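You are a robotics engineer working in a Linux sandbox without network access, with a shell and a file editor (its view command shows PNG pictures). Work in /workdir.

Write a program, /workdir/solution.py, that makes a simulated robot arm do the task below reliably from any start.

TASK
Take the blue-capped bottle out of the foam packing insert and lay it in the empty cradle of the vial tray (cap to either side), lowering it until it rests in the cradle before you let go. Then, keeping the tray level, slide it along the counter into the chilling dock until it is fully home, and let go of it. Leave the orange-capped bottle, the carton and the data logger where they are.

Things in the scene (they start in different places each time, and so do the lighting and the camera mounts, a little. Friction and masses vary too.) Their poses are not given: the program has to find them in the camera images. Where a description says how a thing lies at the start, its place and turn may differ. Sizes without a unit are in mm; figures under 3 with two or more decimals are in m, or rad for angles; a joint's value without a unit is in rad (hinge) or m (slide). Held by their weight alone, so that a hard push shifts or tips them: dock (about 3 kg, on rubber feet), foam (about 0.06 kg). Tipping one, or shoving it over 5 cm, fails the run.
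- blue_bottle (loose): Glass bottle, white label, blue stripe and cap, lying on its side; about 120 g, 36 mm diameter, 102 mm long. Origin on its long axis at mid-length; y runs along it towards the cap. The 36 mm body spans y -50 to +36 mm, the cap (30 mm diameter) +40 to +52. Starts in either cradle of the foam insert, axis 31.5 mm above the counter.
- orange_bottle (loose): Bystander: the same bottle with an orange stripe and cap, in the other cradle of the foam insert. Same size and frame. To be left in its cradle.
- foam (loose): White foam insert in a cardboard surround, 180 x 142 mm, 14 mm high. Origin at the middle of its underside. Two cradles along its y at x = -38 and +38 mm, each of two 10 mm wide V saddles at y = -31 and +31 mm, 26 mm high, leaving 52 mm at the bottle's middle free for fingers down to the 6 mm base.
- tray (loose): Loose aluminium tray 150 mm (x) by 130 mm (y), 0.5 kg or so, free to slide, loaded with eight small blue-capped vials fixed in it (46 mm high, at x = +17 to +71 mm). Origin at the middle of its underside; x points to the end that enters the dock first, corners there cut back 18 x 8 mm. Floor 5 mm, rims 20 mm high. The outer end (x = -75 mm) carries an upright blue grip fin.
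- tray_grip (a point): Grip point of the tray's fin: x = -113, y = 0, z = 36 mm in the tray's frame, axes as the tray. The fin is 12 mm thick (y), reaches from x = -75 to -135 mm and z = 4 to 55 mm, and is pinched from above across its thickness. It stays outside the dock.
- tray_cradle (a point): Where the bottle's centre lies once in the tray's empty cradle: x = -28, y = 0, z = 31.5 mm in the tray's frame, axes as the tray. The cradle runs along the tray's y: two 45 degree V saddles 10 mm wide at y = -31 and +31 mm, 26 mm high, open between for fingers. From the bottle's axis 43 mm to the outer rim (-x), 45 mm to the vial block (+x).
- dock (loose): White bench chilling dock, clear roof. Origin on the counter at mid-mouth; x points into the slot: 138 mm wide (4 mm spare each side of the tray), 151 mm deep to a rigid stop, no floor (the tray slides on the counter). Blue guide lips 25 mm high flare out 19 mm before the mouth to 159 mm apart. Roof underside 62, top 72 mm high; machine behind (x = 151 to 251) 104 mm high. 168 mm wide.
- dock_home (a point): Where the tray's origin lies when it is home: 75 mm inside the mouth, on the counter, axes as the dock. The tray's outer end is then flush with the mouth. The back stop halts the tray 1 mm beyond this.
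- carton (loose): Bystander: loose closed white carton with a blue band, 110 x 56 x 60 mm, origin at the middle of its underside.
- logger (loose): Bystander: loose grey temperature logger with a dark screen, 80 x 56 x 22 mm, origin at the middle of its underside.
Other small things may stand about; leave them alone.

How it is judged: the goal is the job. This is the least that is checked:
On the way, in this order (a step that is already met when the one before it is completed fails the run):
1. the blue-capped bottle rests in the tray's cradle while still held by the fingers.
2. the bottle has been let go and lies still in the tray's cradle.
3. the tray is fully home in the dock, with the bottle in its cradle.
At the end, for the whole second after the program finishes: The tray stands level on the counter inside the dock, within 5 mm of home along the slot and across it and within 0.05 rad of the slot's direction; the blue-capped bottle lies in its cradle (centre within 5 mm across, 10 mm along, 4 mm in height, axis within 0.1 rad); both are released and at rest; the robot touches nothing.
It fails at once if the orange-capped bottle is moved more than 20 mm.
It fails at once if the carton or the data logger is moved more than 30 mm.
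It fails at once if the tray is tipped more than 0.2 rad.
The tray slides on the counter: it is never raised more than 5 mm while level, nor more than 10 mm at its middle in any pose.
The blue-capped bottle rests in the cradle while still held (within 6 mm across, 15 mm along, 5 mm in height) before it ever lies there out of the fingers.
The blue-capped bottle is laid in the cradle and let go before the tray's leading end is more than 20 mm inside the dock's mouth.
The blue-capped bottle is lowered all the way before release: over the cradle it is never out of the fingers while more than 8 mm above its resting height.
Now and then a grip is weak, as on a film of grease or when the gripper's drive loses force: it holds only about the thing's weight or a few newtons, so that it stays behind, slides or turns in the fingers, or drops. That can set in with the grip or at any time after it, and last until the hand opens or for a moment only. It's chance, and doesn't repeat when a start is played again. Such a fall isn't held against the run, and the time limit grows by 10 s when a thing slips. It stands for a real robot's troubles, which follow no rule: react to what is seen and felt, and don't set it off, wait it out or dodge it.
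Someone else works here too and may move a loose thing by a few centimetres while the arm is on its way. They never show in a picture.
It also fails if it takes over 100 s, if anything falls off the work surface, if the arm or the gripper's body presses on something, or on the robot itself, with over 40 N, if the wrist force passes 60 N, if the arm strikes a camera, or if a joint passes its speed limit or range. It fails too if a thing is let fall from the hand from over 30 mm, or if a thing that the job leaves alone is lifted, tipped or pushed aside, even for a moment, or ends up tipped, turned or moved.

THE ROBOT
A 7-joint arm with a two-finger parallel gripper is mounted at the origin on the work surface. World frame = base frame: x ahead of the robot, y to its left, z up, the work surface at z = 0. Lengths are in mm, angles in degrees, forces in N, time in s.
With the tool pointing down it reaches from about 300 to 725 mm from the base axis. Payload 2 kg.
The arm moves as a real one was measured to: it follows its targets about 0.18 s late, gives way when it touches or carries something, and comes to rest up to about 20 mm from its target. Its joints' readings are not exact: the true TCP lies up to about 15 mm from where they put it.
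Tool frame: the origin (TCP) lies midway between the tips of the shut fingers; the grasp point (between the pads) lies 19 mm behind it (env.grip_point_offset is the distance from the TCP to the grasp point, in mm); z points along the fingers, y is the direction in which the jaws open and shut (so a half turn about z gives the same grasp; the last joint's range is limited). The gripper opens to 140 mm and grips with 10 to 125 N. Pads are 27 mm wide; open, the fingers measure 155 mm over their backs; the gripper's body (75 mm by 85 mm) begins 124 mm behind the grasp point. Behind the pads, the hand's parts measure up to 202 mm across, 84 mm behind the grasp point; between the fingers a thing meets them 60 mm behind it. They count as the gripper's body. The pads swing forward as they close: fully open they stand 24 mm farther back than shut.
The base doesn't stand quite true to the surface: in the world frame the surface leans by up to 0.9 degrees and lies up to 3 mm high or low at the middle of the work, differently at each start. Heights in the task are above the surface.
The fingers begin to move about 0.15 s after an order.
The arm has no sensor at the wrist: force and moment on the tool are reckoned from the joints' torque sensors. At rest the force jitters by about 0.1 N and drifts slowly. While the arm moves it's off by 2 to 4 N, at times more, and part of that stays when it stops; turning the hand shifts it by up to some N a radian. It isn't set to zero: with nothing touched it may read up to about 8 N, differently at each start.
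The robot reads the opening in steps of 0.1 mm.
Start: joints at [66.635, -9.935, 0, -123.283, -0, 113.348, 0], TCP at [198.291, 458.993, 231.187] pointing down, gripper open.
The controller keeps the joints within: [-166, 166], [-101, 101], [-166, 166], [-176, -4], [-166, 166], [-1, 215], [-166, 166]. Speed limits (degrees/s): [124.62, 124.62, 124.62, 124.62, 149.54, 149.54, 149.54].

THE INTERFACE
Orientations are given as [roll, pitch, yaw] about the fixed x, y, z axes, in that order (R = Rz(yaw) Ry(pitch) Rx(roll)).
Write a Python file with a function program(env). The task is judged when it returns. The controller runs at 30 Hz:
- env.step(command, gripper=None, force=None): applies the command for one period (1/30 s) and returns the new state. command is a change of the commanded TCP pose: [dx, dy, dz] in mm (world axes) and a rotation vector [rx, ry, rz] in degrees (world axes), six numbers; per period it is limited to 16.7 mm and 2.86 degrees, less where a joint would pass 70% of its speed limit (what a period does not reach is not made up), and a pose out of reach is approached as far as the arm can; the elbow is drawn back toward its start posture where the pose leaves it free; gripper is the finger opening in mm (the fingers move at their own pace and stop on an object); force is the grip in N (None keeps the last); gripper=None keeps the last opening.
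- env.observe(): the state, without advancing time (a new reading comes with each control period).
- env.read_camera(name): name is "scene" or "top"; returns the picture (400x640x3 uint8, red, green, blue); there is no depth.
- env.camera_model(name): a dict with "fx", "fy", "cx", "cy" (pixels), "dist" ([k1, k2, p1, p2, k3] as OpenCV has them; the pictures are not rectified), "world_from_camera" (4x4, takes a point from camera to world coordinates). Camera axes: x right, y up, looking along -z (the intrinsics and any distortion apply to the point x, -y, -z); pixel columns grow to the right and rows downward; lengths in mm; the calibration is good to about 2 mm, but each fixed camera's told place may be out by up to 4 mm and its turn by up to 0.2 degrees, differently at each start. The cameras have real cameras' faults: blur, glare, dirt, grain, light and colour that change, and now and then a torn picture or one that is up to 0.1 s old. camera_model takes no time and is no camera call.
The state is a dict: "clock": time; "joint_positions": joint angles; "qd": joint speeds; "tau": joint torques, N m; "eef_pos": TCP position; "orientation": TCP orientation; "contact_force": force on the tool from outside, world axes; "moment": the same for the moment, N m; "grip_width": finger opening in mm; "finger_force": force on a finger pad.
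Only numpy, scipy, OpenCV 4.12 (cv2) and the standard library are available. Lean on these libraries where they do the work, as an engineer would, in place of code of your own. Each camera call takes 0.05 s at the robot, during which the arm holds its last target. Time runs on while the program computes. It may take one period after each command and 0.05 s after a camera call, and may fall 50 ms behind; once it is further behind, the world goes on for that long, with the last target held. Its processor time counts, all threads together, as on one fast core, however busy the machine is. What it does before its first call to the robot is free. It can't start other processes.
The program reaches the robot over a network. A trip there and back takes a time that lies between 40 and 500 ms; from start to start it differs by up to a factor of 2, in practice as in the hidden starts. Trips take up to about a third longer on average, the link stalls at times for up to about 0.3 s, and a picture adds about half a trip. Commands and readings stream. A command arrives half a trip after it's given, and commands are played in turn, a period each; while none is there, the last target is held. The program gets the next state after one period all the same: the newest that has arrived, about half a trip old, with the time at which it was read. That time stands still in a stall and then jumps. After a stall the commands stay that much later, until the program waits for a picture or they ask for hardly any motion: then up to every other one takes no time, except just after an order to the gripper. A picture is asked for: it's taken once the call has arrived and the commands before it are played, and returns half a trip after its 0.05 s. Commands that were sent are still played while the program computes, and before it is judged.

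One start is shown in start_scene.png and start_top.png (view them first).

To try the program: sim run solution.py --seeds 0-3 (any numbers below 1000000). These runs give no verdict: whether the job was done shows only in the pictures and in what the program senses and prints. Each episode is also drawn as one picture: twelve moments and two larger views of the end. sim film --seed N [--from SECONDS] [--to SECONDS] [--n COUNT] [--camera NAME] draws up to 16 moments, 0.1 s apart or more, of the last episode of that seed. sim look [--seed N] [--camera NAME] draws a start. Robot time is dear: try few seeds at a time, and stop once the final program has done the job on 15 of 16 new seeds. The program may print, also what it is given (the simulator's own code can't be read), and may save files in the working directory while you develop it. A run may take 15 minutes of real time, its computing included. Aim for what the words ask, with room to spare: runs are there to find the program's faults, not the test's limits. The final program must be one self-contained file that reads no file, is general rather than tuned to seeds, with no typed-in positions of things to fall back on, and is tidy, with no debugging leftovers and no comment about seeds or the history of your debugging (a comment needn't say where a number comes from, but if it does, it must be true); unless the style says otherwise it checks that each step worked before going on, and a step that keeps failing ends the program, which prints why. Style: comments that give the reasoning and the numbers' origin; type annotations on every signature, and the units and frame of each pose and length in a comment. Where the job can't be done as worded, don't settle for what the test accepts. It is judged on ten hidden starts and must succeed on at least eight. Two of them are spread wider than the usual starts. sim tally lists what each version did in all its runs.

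View /workdir/start_scene.png

View /workdir/start_top.png

```bash
cd /workdir; ls -la; sim --help; sim run --help; sim look --help; sim film --help; nproc; python3 -c "import cv2,scipy,numpy;print(cv2.__version__,scipy.__version__,numpy.__version__)"
```

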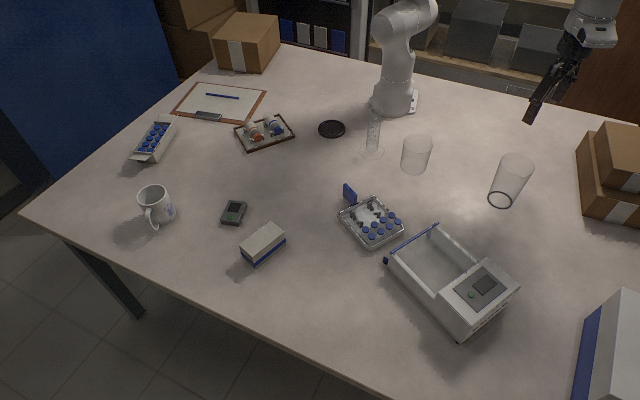

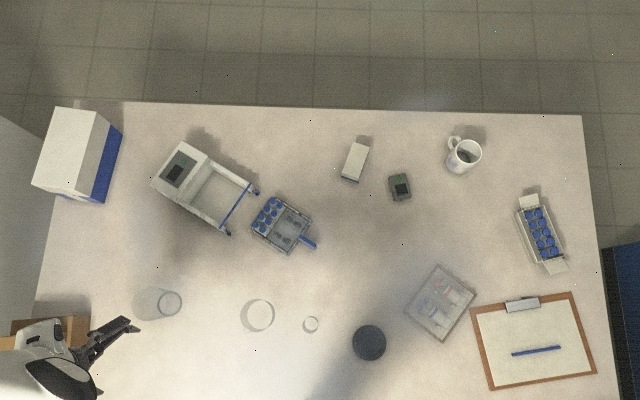

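```text
total 784
drwxr-xr-x  3 agent agent   4096 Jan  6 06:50 .
drwxr-xr-x 23 root  root    4096 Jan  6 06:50 ..
drwxr-xr-x  2 agent agent   4096 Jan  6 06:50 pics
-rw-r--r--  1 agent agent 358812 Jan  1  1970 start_scene.png
-rw-r--r--  1 agent agent 427433 Jan  1  1970 start_top.png
usage: sim [-h] {run,look,film,tally} ...

positional arguments:
  {run,look,film,tally}

options:
  -h, --help            show this help message and exit
usage: sim run [-h] [--seeds SEEDS] [--film] program

positional arguments:
  program

options:
  -h, --help     show this help message and exit
  --seeds SEEDS
  --film
usage: sim look [-h] [--seed SEED] [--camera CAMERA]

options:
  -h, --help       show this help message and exit
  --seed SEED
  --camera CAMERA
usage: sim film [-h] [--seed SEED] [--from START] [--to STOP] [--n N]
                [--camera CAMERA]

options:
  -h, --help       show this help message and exit
  --seed SEED
  --from START
  --to STOP
  --n N
  --camera CAMERA
4
4.12.0 1.16.1 2.3.5
```

```bash
cd /workdir; mkdir -p d; cat > cap.py <<'E'
import numpy as np, cv2, pickle, time, os
def program(env):
    out={}
    s=env.observe(); print(s)
    for n in ("scene","top"):
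        out[n+"_m"]=env.camera_model(n); print(out[n+"_m"])
        out[n]=[]
    for i in range(4):
        for n in ("scene","top"):
            out[n].append(env.read_camera(n)); print(env.observe()["clock"])
    k=len([f for f in os.listdir("d") if f.startswith("cap")])
    pickle.dump(out,open(f"d/cap{k}.pkl","wb"))
    print(env.grip_point_offset, [a for a in dir(env) if not a.startswith('_')])
E
time sim run cap.py --seeds 0; ls d pics; time sim look --seed 1; sim tally
```

```text
seed 0: ran (4.76 s)
  peaks (forces smoothed over 0.04 s; joint_speed as a share of its limit): {'wrist_N': 0.03, 'joint_speed': 0.0}
  printed:
    {'clock': 0.0, 'joint_positions': array([ 6.66348486e+01, -9.77854337e+00,  2.45276743e-04, -1.23349791e+02,
           -8.83677652e-07,  1.13352175e+02,  2.47279532e-04]), 'qd': array([-0.18094298, -0.07494986, -0.15735917, -0.02324443,  0.05977366,
            0.27413974,  0.03459617]), 'tau': array([ 5.76541611e-01, -2.72202394e+01,  3.62680315e-01,  2.44399024e+01,
            9.43978991e-01,  2.32575474e+00,  1.28135233e-02]), 'eef_pos': array([197.99188586, 458.30193056, 229.28000989]), 'orientation': array([179.99995659,   0.219073  ,  66.63484321]), 'contact_force': array([ 1.73097207,  1.04417236, -1.60336988]), 'moment': array([ 0.12680841, -0.36131881, -0.09841062]), 'finger_force': 0.0, 'grip_width': 140.046}
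    {'fx': 384.2166666666667, 'fy': 384.0944444444445, 'cx': 321.66666666666663, 'cy': 199.23888888888888, 'dist': array([ 7.630e-03, -4.988e-02, -9.000e-05, -4.700e-04,  3.309e-02]), 'world_from_camera': array([[-4.23907735e-01, -6.99248471e-01,  5.75633398e-01,
             1.21486740e+03],
           [ 9.05602659e-01, -3.36811996e-01,  2.57762492e-01,
             2.99399107e+02],
           [ 1.36402056e-02,  6.30562650e-01,  7.76018485e-01,
             9.03937974e+02],
           [ 0.00000000e+00,  0.00000000e+00,  0.00000000e+00,
             1.00000000e+00]])}
    {'fx': 396.5, 'fy': 396.5, 'cx': 321.0, 'cy': 210.4, 'dist': array([0.0362, 0.    , 0.    , 0.    , 0.    ]), 'world_from_camera': array([[-2.17366629e-02,  9.73069928e-01, -2.29482968e-01,
             3.19760383e+02],
           [-9.99708856e-01, -2.35600399e-02, -5.20836880e-03,
            -7.15847647e+00],
           [-1.04747349e-02,  2.29302943e-01,  9.73298742e-01,
             1.21460775e+03],
           [ 0.00000000e+00,  0.00000000e+00,  0.00000000e+00,
             1.00000000e+00]])}
    0.2667
    0.7
    1.0917
    1.5417
    1.9667
    2.4167
    2.8333
    3.3083
    18.8 ['Unreachable', 'camera_model', 'grip_point_offset', 'observe', 'read_camera', 'step']
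1 run
d:
cap0.pkl

pics:
picture: /workdir/pics/look_1.png
version 1, cap.py: 1 runs, on seeds 0; peak wrist force 0 N, highest fall 0 mm, largest shift of a thing to be left alone 0 mm
The program as it stands hasn't run.

real	0m18.366s
user	0m0.034s
sys	0m0.007s

real	0m10.407s
user	0m0.028s
sys	0m0.008s
```

View /workdir/pics/look_1.png

```bash
cd /workdir; python3 -c "
import cv2;print(cv2.imread('pics/look_1.png').shape)"; for s in 2 3 4 5 6 7; do sim look --seed $s; done; sim look --seed 1 --camera top; ls pics
```

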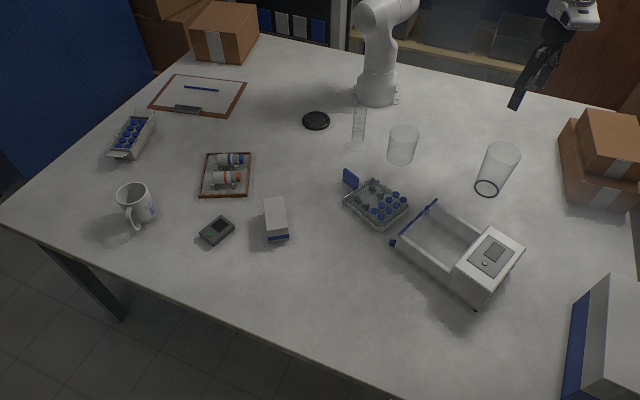

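```text
(400, 640, 3)
picture: /workdir/pics/look_2.png
picture: /workdir/pics/look_3.png
picture: /workdir/pics/look_4.png
picture: /workdir/pics/look_5.png
picture: /workdir/pics/look_6.png
picture: /workdir/pics/look_7.png
picture: /workdir/pics/look_8.png
look_1.png
look_2.png
look_3.png
look_4.png
look_5.png
look_6.png
look_7.png
look_8.png
```

```bash
cd /workdir; sed -i 's/; print(s)//; s/; print(out\[n+"_m"\])//; s/; print(env.observe()\["clock"\])//; s/range(4)/range(3)/; s/    print(env.grip.*/    print(k, env.observe()["clock"])/' cap.py; for s in 1 2 3 4 5 6 7 8 9 10 11; do sim run cap.py --seeds $s | grep -v peaks | tr '\n' ' '; echo; done; ls d
python3 -c "
import pickle,cv2,numpy as np
for n in ('scene','top'):
  ims=[pickle.load(open(f'd/cap{k}.pkl','rb'))[n][0][:,:,::-1] for k in range(12)]
  cv2.imwrite(f'm_{n}.png',np.vstack([np.hstack(ims[i*3:i*3+3]) for i in range(4)]))
"
```

View /workdir/m_top.png

View /workdir/m_scene.png

```text
seed 1: ran (3.39 s)   printed:     1 1.9833 1 run 
seed 2: ran (3.03 s)   printed:     2 1.6583 1 run 
seed 3: ran (3.31 s)   printed:     3 1.9083 1 run 
seed 4: ran (3.09 s)   printed:     4 1.6917 1 run 
seed 5: ran (3.99 s)   printed:     5 2.5583 1 run 
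seed 6: ran (3.45 s)   printed:     6 2.0583 1 run 
seed 7: ran (3.68 s)   printed:     7 2.275 1 run 
seed 8: ran (3.95 s)   printed:     8 2.525 1 run 
seed 9: ran (3.21 s)   printed:     9 1.8167 1 run 
seed 10: ran (3.89 s)   printed:     10 2.475 1 run 
seed 11: ran (3.48 s)   printed:     11 2.0583 1 run 
cap0.pkl
cap1.pkl
cap10.pkl
cap11.pkl
cap2.pkl
cap3.pkl
cap4.pkl
cap5.pkl
cap6.pkl
cap7.pkl
cap8.pkl
cap9.pkl
```

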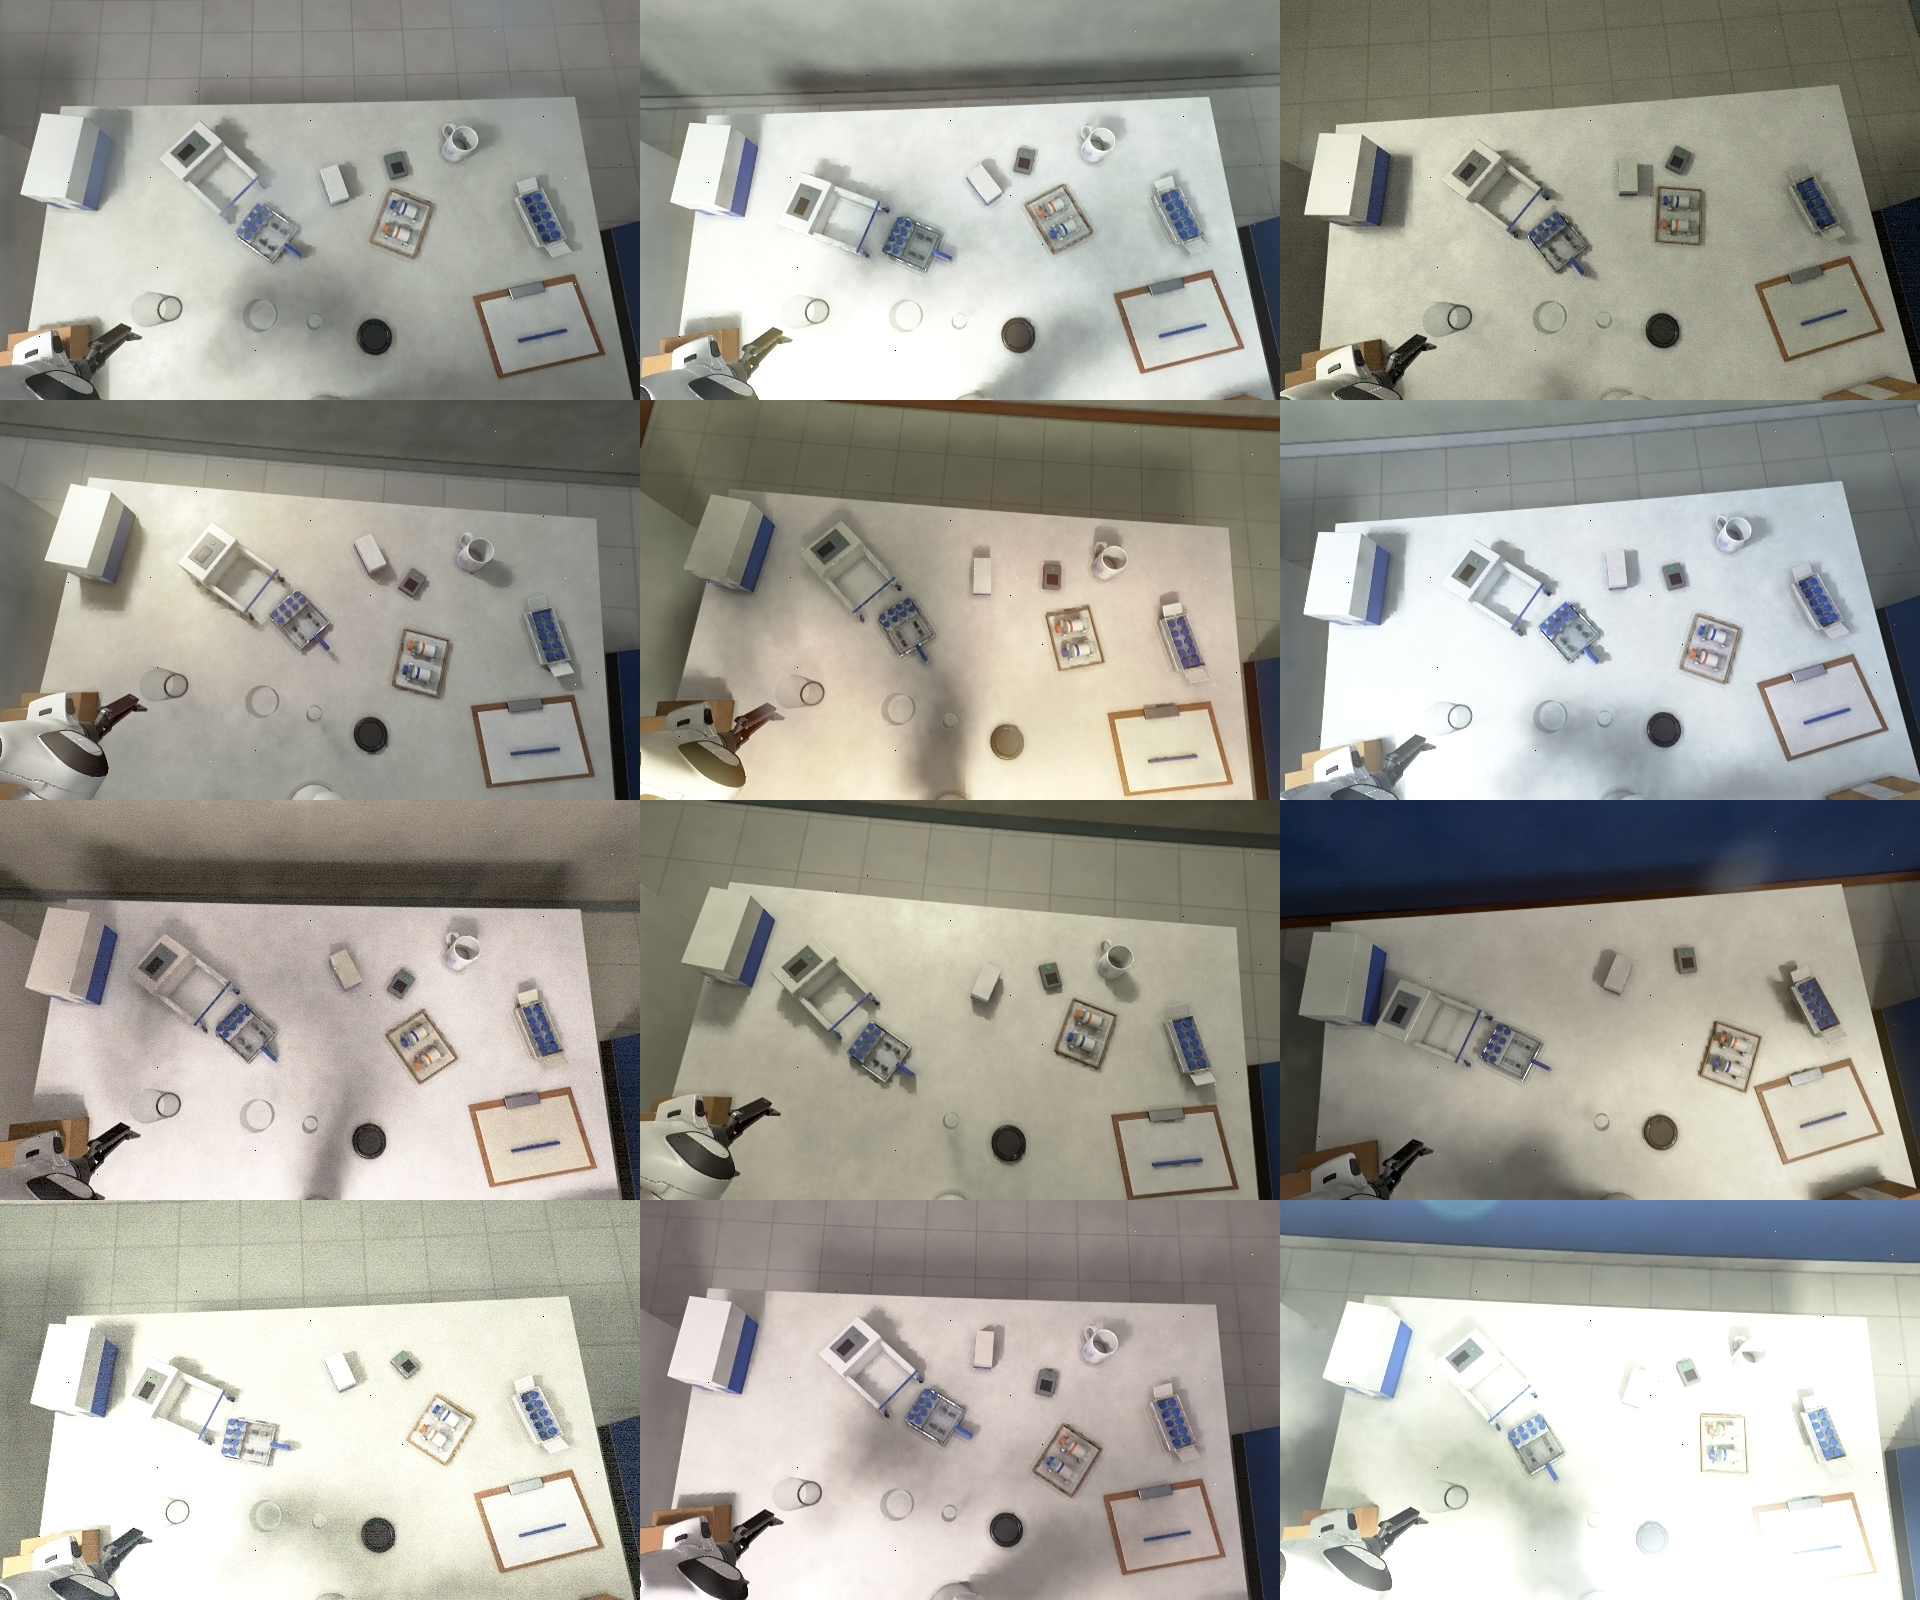

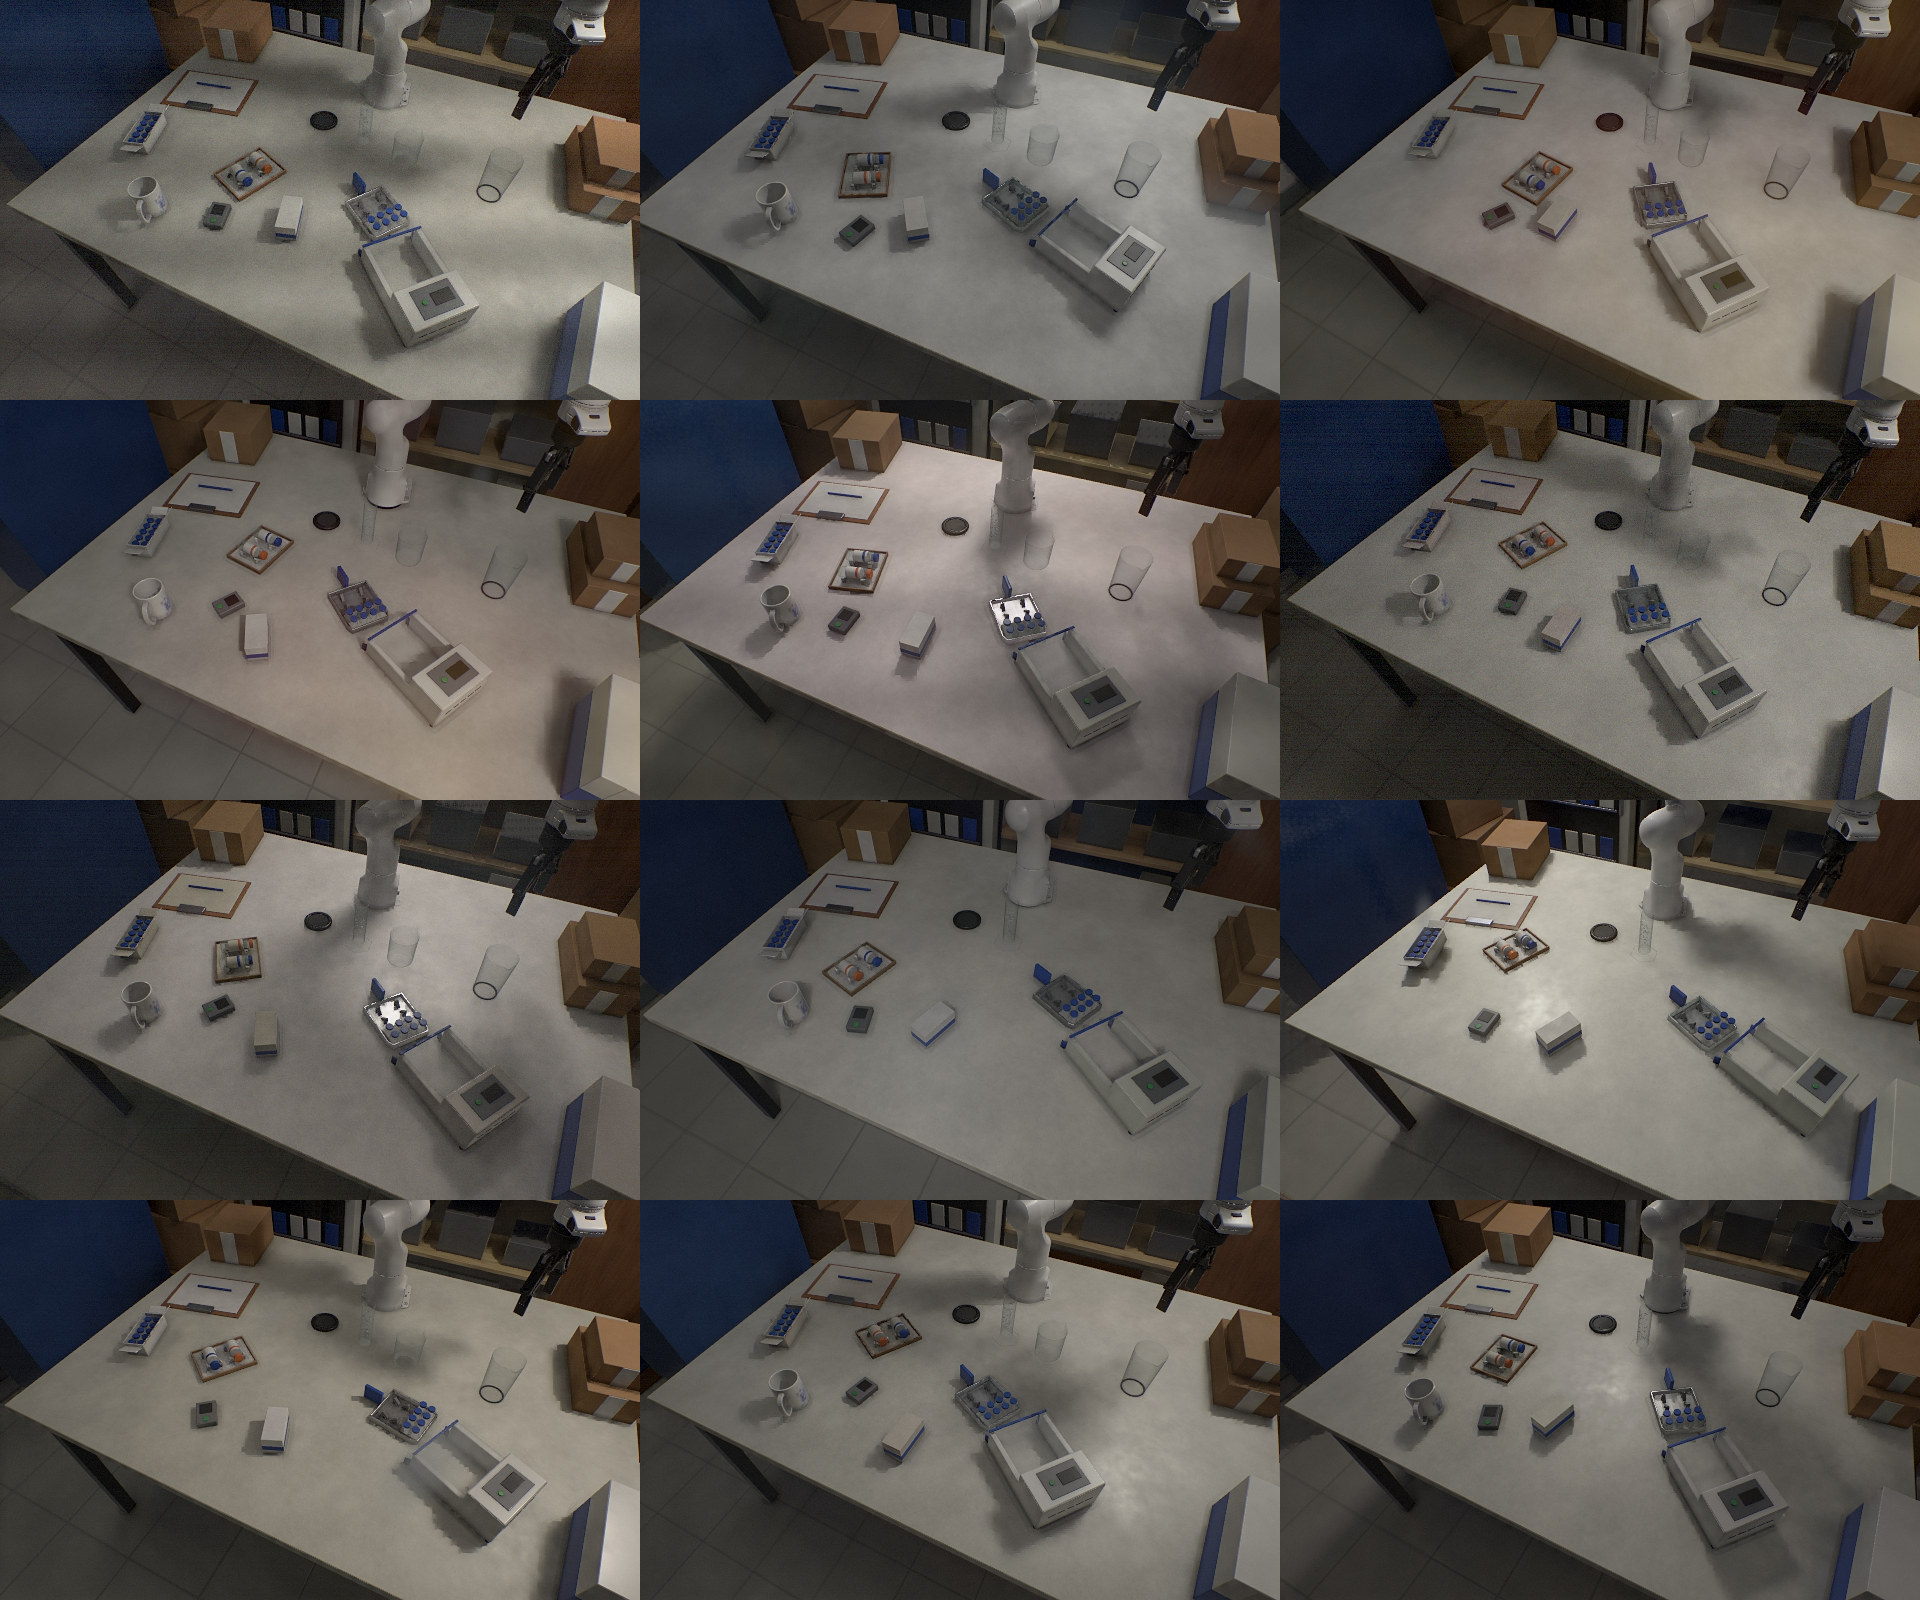

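```bash
cd /workdir; cat > util.py <<'E'
import pickle,cv2,numpy as np
def load(k): return pickle.load(open(f'd/cap{k}.pkl','rb'))
def proj(m,P):
    T=np.linalg.inv(m['world_from_camera']); P=np.asarray(P,float).reshape(-1,3)
    c=(P@T[:3,:3].T+T[:3,3])*[1,-1,-1]
    K=np.array([[m['fx'],0,m['cx']],[0,m['fy'],m['cy']],[0,0,1]])
    return cv2.projectPoints(c,np.zeros(3),np.zeros(3),K,np.array(m['dist'],float))[0].reshape(-1,2)
def ortho(img,m,z,x0,x1,y0,y1,res):
    xs=np.arange(x1,x0,-res); ys=np.arange(y1,y0,-res)
    X,Y=np.meshgrid(xs,ys,indexing='ij')
    uv=proj(m,np.stack([X,Y,np.full_like(X,z)],-1)).reshape(*X.shape,2).astype(np.float32)
    return cv2.remap(img,uv[...,0],uv[...,1],cv2.INTER_CUBIC)
def crop(img,c,r,s):
    M=np.array([[s,0,r*s-c[0]*s],[0,s,r*s-c[1]*s]],float)
    return cv2.warpAffine(img,M,(int(2*r*s),int(2*r*s)),flags=cv2.INTER_CUBIC)
E
python3 -c "
from util import *
rows=[]
for k,cs in ((7,[('scene',(425,200)),('scene',(220,168)),('top',(240,250)),('top',(447,235))]),(3,[('scene',(355,200)),('scene',(260,148)),('top',(300,220)),('top',(420,262))]),(10,[('scene',(348,198)),('scene',(248,135)),('top',(297,218)),('top',(427,260))])):
  d=load(k); r=[]
  for n,c in cs:
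    im=np.mean(d[n],0)
    if n=='scene': im=im*1.6
    r.append(crop(np.clip(im,0,255).astype(np.uint8),c,48,5)[:,:,::-1])
  rows.append(np.hstack(r))
cv2.imwrite('z.png',np.vstack(rows))
rows=[]
for k,cs in ((7,[('scene',(480,270)),('top',(185,195))]),(3,[('scene',(425,265)),('top',(230,175))])):
  d=load(k); r=[]
  for n,c in cs:
    im=np.mean(d[n],0)
    if n=='scene': im=im*1.5
    r.append(crop(np.clip(im,0,255).astype(np.uint8),c,80,5)[:,:,::-1])
  rows.append(np.hstack(r))
cv2.imwrite('z2.png',np.vstack(rows))
"
```

View /workdir/z.png

View /workdir/z2.png

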